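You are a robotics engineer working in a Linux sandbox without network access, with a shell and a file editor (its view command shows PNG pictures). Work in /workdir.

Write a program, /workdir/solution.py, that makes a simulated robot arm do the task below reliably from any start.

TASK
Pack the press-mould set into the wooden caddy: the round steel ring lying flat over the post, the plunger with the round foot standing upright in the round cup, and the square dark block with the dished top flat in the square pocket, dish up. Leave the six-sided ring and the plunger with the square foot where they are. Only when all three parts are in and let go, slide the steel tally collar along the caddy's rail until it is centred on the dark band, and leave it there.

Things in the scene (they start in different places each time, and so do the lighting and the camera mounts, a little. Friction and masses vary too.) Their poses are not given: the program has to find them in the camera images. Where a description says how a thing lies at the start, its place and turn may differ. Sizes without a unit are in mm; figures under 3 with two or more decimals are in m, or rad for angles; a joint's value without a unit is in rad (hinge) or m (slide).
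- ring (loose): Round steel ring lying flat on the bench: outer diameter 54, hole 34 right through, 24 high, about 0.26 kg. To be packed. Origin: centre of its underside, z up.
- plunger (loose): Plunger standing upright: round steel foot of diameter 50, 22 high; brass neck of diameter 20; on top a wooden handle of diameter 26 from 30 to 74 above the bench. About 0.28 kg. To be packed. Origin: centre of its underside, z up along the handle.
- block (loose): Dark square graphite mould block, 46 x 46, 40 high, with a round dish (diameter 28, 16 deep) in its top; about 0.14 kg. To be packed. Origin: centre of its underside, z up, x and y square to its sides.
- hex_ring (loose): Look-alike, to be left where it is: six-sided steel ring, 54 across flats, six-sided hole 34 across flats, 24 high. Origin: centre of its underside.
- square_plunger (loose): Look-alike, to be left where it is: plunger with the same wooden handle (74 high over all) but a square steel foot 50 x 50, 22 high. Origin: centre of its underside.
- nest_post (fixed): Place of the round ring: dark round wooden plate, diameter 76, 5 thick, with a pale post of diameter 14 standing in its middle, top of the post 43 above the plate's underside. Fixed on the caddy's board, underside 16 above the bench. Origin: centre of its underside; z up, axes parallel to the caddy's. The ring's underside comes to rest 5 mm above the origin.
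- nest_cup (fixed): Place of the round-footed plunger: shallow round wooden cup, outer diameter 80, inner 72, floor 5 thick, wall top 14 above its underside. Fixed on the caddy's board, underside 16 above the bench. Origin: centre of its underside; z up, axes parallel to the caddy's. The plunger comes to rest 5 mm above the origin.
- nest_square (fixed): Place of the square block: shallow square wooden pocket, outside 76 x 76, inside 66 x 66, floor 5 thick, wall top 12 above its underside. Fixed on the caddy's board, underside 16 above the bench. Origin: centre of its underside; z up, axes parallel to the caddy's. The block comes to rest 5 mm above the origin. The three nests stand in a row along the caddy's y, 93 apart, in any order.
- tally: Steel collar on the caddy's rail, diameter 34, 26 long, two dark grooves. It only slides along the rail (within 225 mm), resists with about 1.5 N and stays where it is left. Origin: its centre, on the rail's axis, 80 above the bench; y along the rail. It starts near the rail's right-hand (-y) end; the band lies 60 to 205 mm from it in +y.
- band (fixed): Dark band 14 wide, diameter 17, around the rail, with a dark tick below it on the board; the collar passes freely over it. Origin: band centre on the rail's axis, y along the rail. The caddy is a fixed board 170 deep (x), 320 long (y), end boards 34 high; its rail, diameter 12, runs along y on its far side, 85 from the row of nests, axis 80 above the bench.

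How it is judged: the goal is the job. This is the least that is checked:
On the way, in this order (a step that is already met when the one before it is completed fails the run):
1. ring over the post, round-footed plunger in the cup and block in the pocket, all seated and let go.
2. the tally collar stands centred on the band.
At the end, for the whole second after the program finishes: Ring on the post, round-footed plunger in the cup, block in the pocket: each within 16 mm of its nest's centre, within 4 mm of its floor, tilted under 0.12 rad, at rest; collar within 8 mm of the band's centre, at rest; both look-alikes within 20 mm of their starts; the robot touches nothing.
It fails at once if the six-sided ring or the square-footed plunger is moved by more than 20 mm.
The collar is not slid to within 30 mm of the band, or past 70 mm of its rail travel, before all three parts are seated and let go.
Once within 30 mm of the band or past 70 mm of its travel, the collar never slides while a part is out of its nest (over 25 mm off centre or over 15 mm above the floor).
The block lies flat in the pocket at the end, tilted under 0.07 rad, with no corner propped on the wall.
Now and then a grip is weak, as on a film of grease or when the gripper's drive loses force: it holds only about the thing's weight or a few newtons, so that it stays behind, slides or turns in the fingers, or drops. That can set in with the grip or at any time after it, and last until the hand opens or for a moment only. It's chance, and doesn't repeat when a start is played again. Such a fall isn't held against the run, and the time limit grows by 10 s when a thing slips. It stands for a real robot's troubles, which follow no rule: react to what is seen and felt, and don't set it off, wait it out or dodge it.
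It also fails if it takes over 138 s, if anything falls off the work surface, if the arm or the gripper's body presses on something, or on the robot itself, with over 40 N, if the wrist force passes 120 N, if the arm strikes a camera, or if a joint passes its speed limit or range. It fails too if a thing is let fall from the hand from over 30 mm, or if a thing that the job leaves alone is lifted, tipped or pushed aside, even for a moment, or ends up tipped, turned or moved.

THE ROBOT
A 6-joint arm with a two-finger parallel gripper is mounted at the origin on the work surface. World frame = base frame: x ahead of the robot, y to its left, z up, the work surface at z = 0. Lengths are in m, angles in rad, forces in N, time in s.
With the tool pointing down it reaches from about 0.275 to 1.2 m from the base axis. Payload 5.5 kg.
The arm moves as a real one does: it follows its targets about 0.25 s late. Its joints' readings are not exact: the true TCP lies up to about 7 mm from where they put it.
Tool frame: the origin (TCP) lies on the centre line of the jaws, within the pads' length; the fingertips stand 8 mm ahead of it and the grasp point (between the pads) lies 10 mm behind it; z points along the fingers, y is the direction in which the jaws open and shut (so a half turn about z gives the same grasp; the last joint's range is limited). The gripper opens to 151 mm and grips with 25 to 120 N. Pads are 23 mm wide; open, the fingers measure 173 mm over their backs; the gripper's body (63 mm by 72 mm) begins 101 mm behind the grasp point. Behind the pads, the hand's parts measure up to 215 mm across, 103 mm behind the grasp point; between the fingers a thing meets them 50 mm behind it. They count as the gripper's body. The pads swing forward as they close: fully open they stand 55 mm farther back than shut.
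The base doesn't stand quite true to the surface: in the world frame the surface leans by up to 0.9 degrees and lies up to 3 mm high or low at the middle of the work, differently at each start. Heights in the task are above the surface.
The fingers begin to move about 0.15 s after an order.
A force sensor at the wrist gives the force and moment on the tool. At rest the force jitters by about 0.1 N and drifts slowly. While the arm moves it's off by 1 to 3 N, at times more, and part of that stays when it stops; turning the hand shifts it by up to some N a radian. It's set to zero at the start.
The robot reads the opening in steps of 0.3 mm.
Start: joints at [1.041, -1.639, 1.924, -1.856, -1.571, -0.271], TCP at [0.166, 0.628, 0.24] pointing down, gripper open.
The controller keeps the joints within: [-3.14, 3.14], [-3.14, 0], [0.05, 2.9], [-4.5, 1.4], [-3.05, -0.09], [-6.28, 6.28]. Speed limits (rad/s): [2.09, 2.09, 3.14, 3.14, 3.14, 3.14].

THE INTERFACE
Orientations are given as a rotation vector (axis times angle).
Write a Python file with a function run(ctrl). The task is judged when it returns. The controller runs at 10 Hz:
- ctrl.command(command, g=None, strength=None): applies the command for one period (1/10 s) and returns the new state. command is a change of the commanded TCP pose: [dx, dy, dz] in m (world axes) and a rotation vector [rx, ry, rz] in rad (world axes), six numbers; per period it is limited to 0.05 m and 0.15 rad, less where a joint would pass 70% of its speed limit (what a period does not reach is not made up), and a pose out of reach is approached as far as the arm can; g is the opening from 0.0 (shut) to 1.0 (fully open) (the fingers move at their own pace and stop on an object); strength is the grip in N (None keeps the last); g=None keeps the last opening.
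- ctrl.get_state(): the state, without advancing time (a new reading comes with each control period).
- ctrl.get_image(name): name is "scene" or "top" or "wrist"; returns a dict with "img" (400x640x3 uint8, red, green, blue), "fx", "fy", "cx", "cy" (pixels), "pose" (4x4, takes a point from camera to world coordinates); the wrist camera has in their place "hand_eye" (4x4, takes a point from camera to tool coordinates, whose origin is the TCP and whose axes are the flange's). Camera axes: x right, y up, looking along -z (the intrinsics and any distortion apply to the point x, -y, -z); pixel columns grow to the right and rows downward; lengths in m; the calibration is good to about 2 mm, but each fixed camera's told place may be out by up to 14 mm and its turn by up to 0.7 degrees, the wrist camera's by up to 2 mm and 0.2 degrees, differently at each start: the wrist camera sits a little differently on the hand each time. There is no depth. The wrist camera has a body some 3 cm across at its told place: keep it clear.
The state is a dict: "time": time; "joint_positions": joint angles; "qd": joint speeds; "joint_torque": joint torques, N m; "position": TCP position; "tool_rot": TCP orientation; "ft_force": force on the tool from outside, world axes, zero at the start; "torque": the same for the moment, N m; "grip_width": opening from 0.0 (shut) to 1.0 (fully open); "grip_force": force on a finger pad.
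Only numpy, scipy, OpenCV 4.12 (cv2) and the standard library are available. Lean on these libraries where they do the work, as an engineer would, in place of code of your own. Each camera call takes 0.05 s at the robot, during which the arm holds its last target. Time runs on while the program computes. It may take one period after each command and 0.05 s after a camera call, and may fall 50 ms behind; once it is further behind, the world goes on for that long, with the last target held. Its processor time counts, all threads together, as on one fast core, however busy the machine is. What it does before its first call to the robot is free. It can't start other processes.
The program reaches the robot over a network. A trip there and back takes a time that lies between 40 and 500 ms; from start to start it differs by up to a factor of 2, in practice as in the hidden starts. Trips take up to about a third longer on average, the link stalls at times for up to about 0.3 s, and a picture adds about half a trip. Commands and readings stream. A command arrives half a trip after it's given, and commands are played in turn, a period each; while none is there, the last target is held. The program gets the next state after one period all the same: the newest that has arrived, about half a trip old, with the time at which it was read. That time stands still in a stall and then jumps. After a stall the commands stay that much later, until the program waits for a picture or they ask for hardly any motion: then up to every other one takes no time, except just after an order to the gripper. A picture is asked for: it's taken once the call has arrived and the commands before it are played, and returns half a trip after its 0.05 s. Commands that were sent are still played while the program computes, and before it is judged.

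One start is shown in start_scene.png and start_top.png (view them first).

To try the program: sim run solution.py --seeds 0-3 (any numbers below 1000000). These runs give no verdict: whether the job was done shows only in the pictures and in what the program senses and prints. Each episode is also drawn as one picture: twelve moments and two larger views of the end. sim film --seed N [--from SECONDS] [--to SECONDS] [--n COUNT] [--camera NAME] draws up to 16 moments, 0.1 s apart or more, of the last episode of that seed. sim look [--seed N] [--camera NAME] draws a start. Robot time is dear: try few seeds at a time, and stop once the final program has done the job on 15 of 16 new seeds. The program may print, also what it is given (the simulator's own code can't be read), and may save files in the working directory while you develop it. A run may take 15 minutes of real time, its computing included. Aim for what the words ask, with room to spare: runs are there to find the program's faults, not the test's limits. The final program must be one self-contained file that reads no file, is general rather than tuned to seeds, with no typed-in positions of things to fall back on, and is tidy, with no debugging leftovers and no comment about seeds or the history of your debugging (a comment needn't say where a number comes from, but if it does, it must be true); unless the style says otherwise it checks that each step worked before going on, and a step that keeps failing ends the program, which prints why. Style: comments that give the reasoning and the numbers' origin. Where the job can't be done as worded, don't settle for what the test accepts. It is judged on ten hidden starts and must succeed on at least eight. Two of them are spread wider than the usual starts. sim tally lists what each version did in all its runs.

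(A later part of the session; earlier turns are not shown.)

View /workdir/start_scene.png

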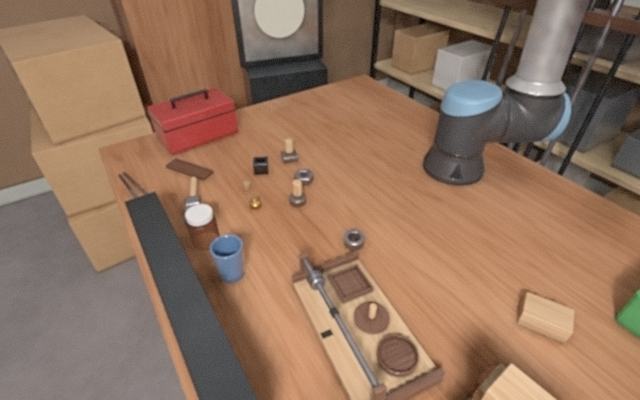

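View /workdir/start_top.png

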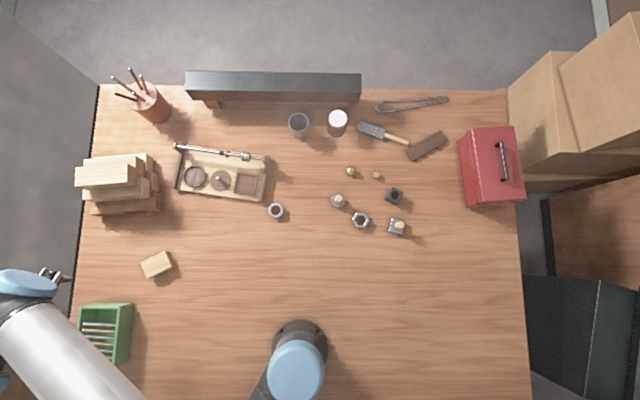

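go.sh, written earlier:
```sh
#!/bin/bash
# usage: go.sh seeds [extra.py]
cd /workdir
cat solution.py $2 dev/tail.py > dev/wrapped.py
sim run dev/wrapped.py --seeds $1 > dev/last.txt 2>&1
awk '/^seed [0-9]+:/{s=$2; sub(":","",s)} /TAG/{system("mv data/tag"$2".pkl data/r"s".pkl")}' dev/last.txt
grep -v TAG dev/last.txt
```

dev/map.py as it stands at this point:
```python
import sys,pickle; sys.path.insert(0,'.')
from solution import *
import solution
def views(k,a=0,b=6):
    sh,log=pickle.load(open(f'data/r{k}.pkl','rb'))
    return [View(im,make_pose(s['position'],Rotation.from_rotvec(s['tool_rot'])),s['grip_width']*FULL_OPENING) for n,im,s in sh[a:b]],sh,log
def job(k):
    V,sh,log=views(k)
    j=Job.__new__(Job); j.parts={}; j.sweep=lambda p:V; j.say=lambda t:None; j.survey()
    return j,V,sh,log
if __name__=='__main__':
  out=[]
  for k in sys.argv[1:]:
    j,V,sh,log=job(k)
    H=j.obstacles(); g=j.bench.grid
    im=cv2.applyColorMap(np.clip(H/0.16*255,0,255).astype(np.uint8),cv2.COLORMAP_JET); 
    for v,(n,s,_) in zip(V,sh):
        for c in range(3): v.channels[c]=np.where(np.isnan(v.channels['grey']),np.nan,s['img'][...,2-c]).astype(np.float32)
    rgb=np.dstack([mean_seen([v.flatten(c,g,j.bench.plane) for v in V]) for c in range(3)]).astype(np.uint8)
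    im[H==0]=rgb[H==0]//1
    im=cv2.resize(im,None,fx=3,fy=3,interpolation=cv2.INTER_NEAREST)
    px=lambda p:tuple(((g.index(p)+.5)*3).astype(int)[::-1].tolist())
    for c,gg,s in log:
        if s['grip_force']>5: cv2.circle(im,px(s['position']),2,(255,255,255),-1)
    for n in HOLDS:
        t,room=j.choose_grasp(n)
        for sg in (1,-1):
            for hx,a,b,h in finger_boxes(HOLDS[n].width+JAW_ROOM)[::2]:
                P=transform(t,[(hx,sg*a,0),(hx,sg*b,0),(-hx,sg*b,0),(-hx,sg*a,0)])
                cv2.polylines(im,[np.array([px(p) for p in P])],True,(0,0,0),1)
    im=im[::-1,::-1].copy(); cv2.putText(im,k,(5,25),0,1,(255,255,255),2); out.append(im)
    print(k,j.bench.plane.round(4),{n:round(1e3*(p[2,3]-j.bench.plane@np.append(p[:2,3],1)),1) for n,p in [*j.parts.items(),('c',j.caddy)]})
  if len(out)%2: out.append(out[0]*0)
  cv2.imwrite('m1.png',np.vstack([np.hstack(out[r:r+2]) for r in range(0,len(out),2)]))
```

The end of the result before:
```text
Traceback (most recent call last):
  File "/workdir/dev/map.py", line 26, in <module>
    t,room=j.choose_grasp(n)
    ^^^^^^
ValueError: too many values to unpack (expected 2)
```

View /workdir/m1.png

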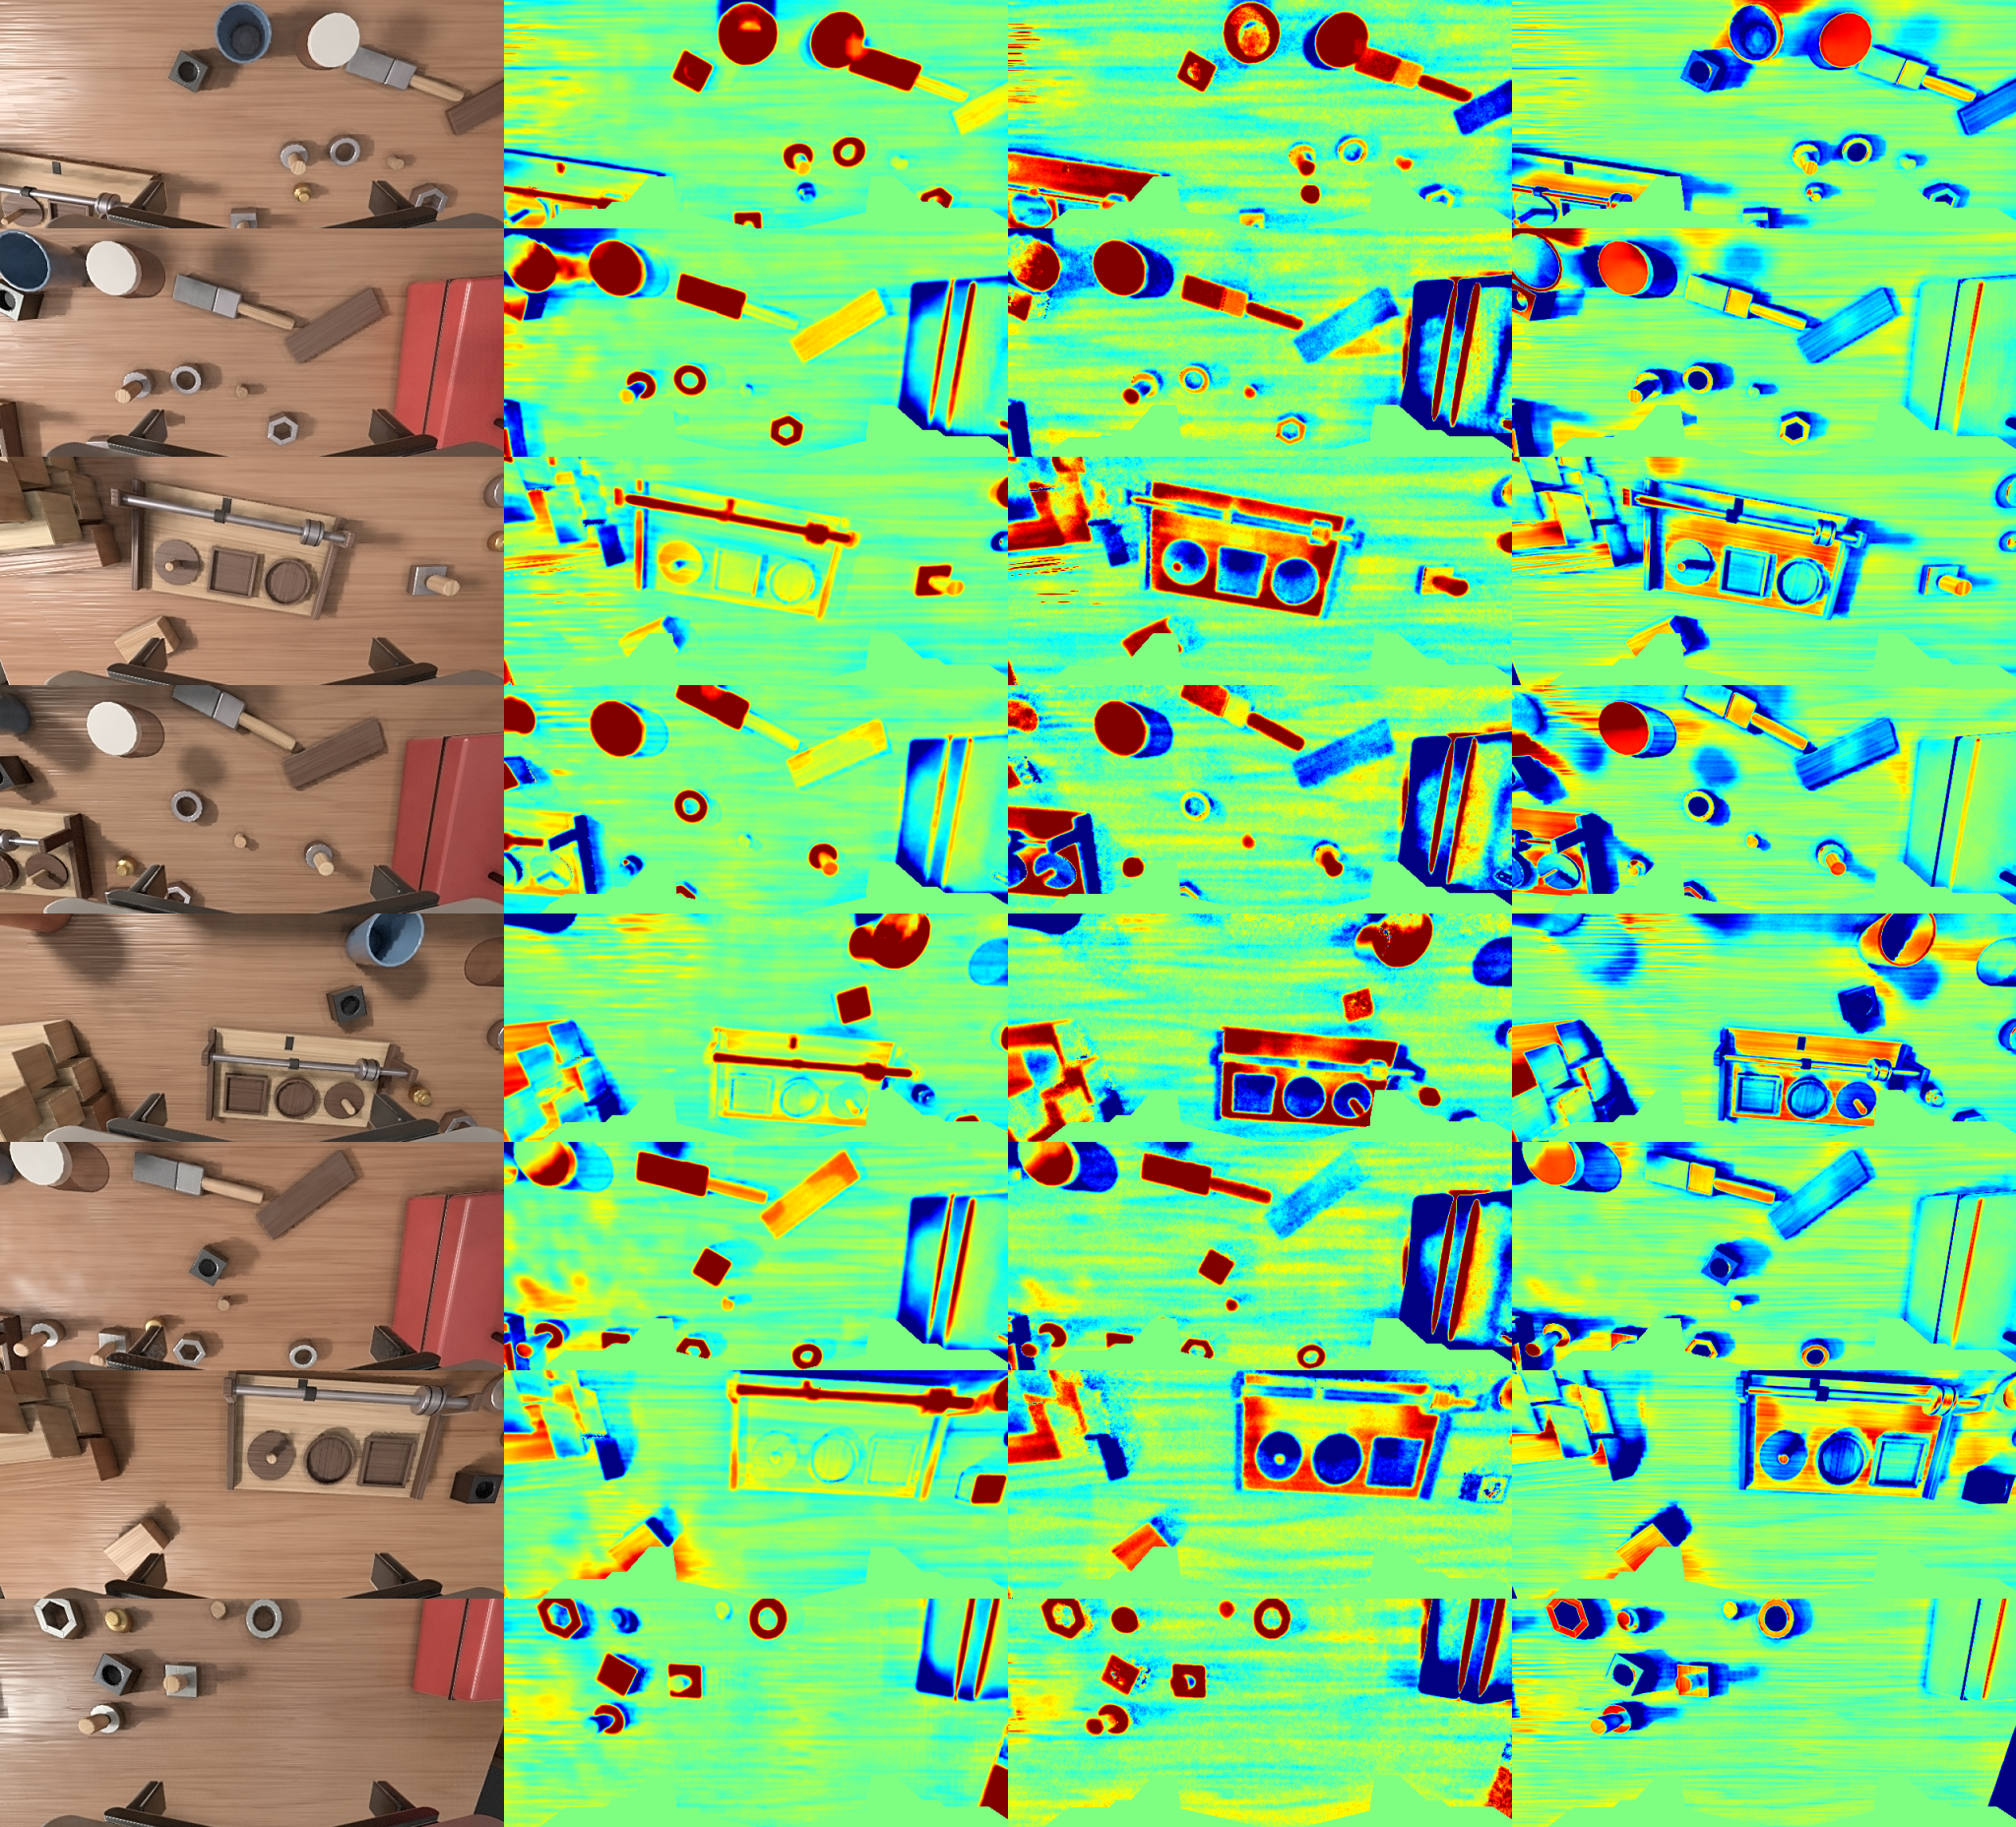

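```bash
cd /workdir; sed -i 's/t,room=j.choose_grasp(n)/t,hold,room=j.choose_grasp(n); t=j.parts[n]@t; print("  ",n,round(room*1e3),round(hold.tips*1e3),round(hold.spare*1e3),end="")/; s/HOLDS\[n\].width+JAW_ROOM/hold.width+hold.spare/; s/round(1e3\*(p\[2,3\]-j.bench.plane@np.append(p\[:2,3\],1)),1)/round(float(1e3*(p[2,3]-j.bench.plane@np.append(p[:2,3],1))),1)/' dev/map.py; python3 dev/map.py 0 4 5 6 7 8
```

View /workdir/m1.png

```text
   ring 75 7 18   block 31 15 18   plunger 33 48 180 [0.0102 0.0097 0.0008] {'block': 1.4, 'ring': -0.7, 'hex_ring': 1.0, 'square_plunger': -1.7, 'plunger': -1.4, 'c': 1.3}
   ring 32 7 18   block 8 15 18   plunger 136 48 184 [-0.0047 -0.0017  0.0052] {'hex_ring': 1.8, 'ring': 0.1, 'block': 0.2, 'square_plunger': -1.6, 'plunger': -1.9, 'c': 1.3}
   ring 43 7 18   block 6 15 18   plunger 36 48 185 [ 0.0081  0.0113 -0.0043] {'block': 0.2, 'hex_ring': 0.0, 'ring': -0.1, 'square_plunger': -1.2, 'plunger': 0.2, 'c': 0.9}
   ring 15 7 18   block 50 15 18   plunger 42 48 186 [-0.0053  0.0047  0.0079] {'block': -0.2, 'ring': 0.4, 'hex_ring': -0.2, 'square_plunger': 0.3, 'plunger': -1.1, 'c': 0.8}
   ring 33 7 18   block 20 15 18   plunger 99 48 187 [ 0.0127  0.0128 -0.0022] {'block': -0.1, 'ring': 1.0, 'hex_ring': 0.1, 'square_plunger': -0.7, 'plunger': -1.3, 'c': 1.0}
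   ring 34 7 18   block 40 15 18   plunger 1000 48 188 [-0.008  -0.0002  0.0063] {'ring': -0.1, 'block': -0.0, 'hex_ring': -0.3, 'square_plunger': -0.3, 'plunger': 0.4, 'c': 0.4}
```

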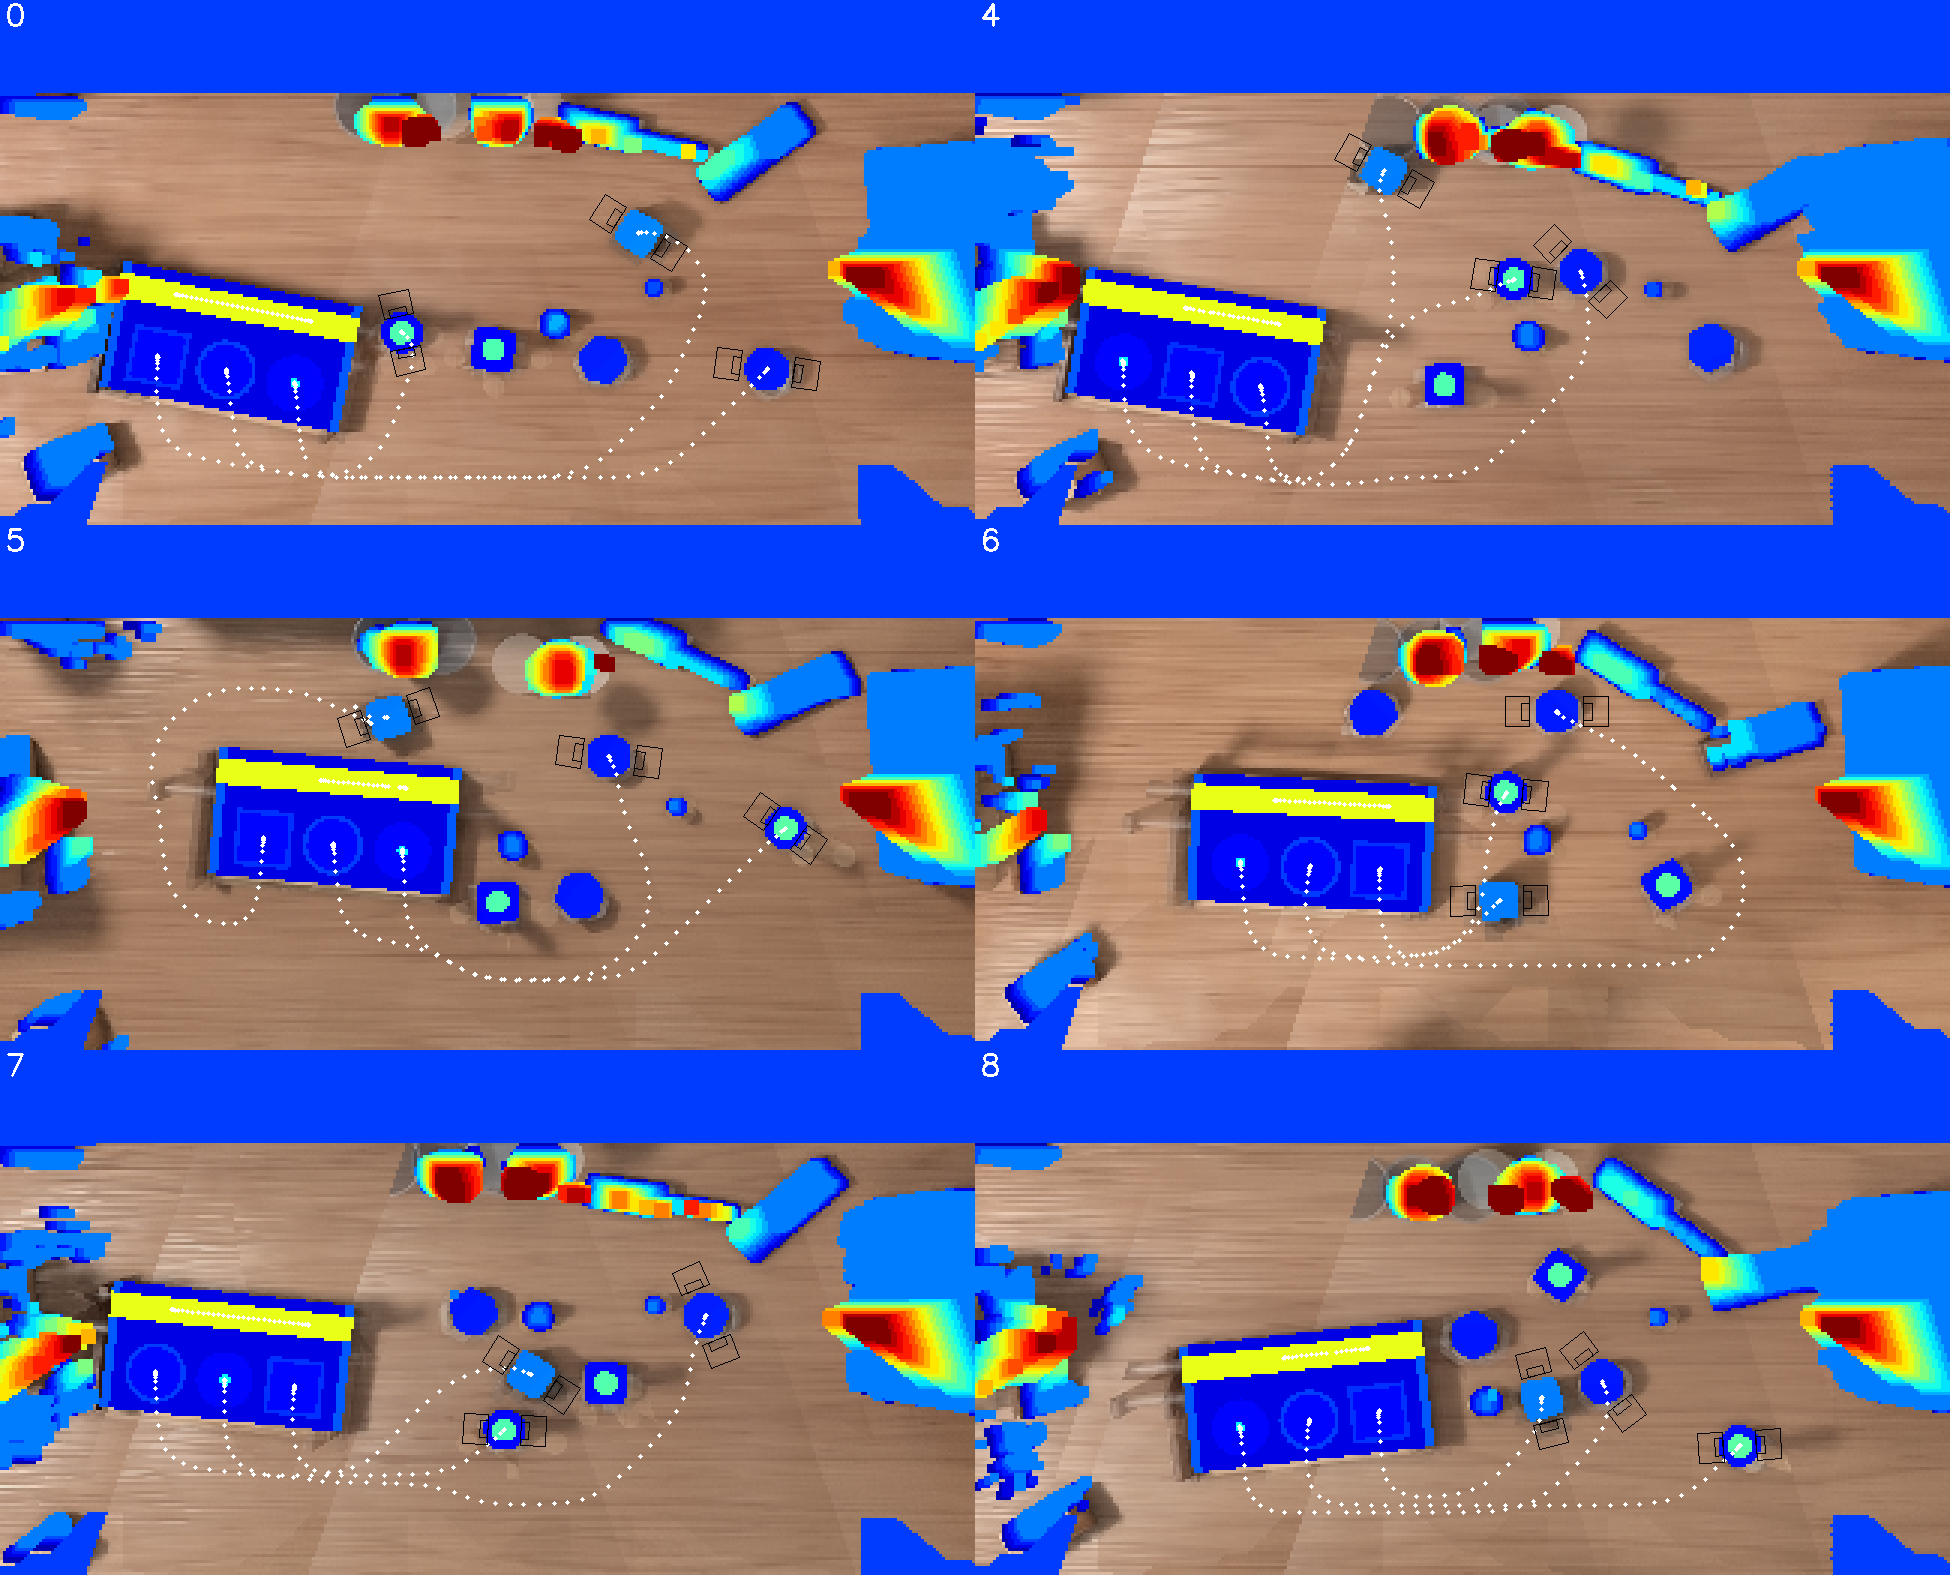

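```bash
cd /workdir; cat > dev/inject.py <<'E'

# ---- development only: drop each part once near its nest
_carry=Job.carry; _step=Arm.step
def carry(self,name,hold):
    done=self.__dict__.setdefault('done',set())
    if name not in done:
        done.add(name)
        rng=np.random.default_rng(int(abs(self.parts[name][0,3])*1e4))
        self.arm.inj=[self.seat(name)[:2,3],rng.uniform(0.04,0.14),hold.width,0]
        self.say(f"INJECT {name} at {self.arm.inj[1]*1e3:.0f}")
    r=_carry(self,name,hold); self.arm.inj=None
    return r
def step(self,position=None,rotation=None,**g):
    i=getattr(self,'inj',None)
    if i and (i[3] or np.linalg.norm(self.state['position'][:2]-i[0])<i[1]):
        if i[3]==0: g=dict(g=(i[2]+3e-3)/FULL_OPENING)
        if i[3]==2: g=dict(g=0.0); self.inj=None
        i[3]+=1
    _step(self,position,rotation,**g)
Job.carry=carry; Arm.step=step
E
dev/go.sh 20-23 dev/inject.py
```

```text
seed 20: ran (102.42 s, 0.97 s of it while the program computed)
  peaks (forces smoothed over 0.04 s; joint_speed as a share of its limit): {'wrist_N': 21.79, 'joint_speed': 0.39}
  printed:
      11.7 s  found ring, hex_ring, square_plunger, plunger, block; nests from the right: block, plunger, ring
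      15.1 s  gripping ring, 22 mm or more clear of its neighbours
      18.2 s  INJECT ring at 49
      27.1 s  ring is not seated, 9.5 mm off centre
      30.8 s  ring found again, tilted 0.11 rad
      30.8 s  ring is not seated, 7.0 mm off centre
      32.6 s  gripping ring, 0 mm or more clear of its neighbours
      49.0 s  ring is seated, 0.8 mm off centre
      51.3 s  gripping block, 50 mm or more clear of its neighbours
      54.1 s  INJECT block at 137
      57.6 s  block slipped out of the hand
      61.6 s  block found again, tilted 0.00 rad
      61.6 s  block is not seated, 110.0 mm off centre
      63.7 s  gripping block, 16 mm or more clear of its neighbours
      75.7 s  block is seated, 0.9 mm off centre
      78.0 s  gripping plunger, 50 mm or more clear of its neighbours
      80.6 s  INJECT plunger at 67
      89.0 s  plunger is seated, 1.2 mm off centre
      90.5 s  ring is seated, 0.8 mm off centre
      90.5 s  block is seated, 0.9 mm off centre
      90.5 s  plunger is seated, 1.2 mm off centre
     101.1 s  collar is +0.0 mm from the band
     101.1 s  done
seed 21: ran (76.45 s, 1.65 s of it while the program computed)
  peaks (forces smoothed over 0.04 s; joint_speed as a share of its limit): {'wrist_N': 18.59, 'joint_speed': 0.39}
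  printed:
      11.5 s  found hex_ring, block, ring, square_plunger, plunger; nests from the right: block, ring, plunger
      15.0 s  gripping ring, 34 mm or more clear of its neighbours
      18.1 s  INJECT ring at 64
      24.6 s  ring is seated, 9.0 mm off centre
      27.0 s  gripping block, 6 mm or more clear of its neighbours
      29.9 s  INJECT block at 139
      32.7 s  block slipped out of the hand
      36.5 s  block found again, tilted 0.00 rad
      36.5 s  block is not seated, 124.8 mm off centre
      38.1 s  gripping block, 44 mm or more clear of its neighbours
      49.3 s  block is seated, 2.2 mm off centre
      52.2 s  gripping plunger, 32 mm or more clear of its neighbours
      54.7 s  INJECT plunger at 118
      59.7 s  plunger slipped out of the hand
      74.4 s  stopped: the plunger is nowhere to be seen right side up
seed 22: ran (69.58 s, 0.91 s of it while the program computed)
  peaks (forces smoothed over 0.04 s; joint_speed as a share of its limit): {'wrist_N': 15.83, 'joint_speed': 0.42}
  printed:
      11.7 s  found block, hex_ring, ring, square_plunger, plunger; nests from the right: ring, plunger, block
      14.7 s  gripping ring, 34 mm or more clear of its neighbours
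      17.8 s  INJECT ring at 43
      25.2 s  ring is seated, 6.9 mm off centre
      27.9 s  gripping block, 50 mm or more clear of its neighbours
      30.8 s  INJECT block at 96
      39.8 s  block is seated, 8.8 mm off centre
      42.0 s  gripping plunger, 35 mm or more clear of its neighbours
      44.5 s  INJECT plunger at 112
      48.8 s  plunger slipped out of the hand
      52.7 s  plunger found again, tilted 0.00 rad
      52.7 s  plunger is seated, 2.4 mm off centre
      54.6 s  ring is seated, 6.6 mm off centre
      54.6 s  block is seated, 7.8 mm off centre
      54.6 s  plunger is seated, 2.6 mm off centre
      68.2 s  collar is +1.5 mm from the band
      68.2 s  done
seed 23: ran (37.87 s, 1.38 s of it while the program computed)
  peaks (forces smoothed over 0.04 s; joint_speed as a share of its limit): {'wrist_N': 8.61, 'joint_speed': 0.39}
  printed:
      11.3 s  found block, hex_ring, ring, plunger, square_plunger; nests from the right: ring, block, plunger
      14.9 s  gripping ring, 22 mm or more clear of its neighbours
      17.9 s  INJECT ring at 94
      21.4 s  ring slipped out of the hand
      36.1 s  stopped: the ring is nowhere to be seen right side up
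seed 20 drawn, picture: /workdir/pics/film_17_20.png
seed 21 drawn, picture: /workdir/pics/film_17_21.png
seed 22 drawn, picture: /workdir/pics/film_17_22.png
seed 23 drawn, picture: /workdir/pics/film_17_23.png
4 run
```

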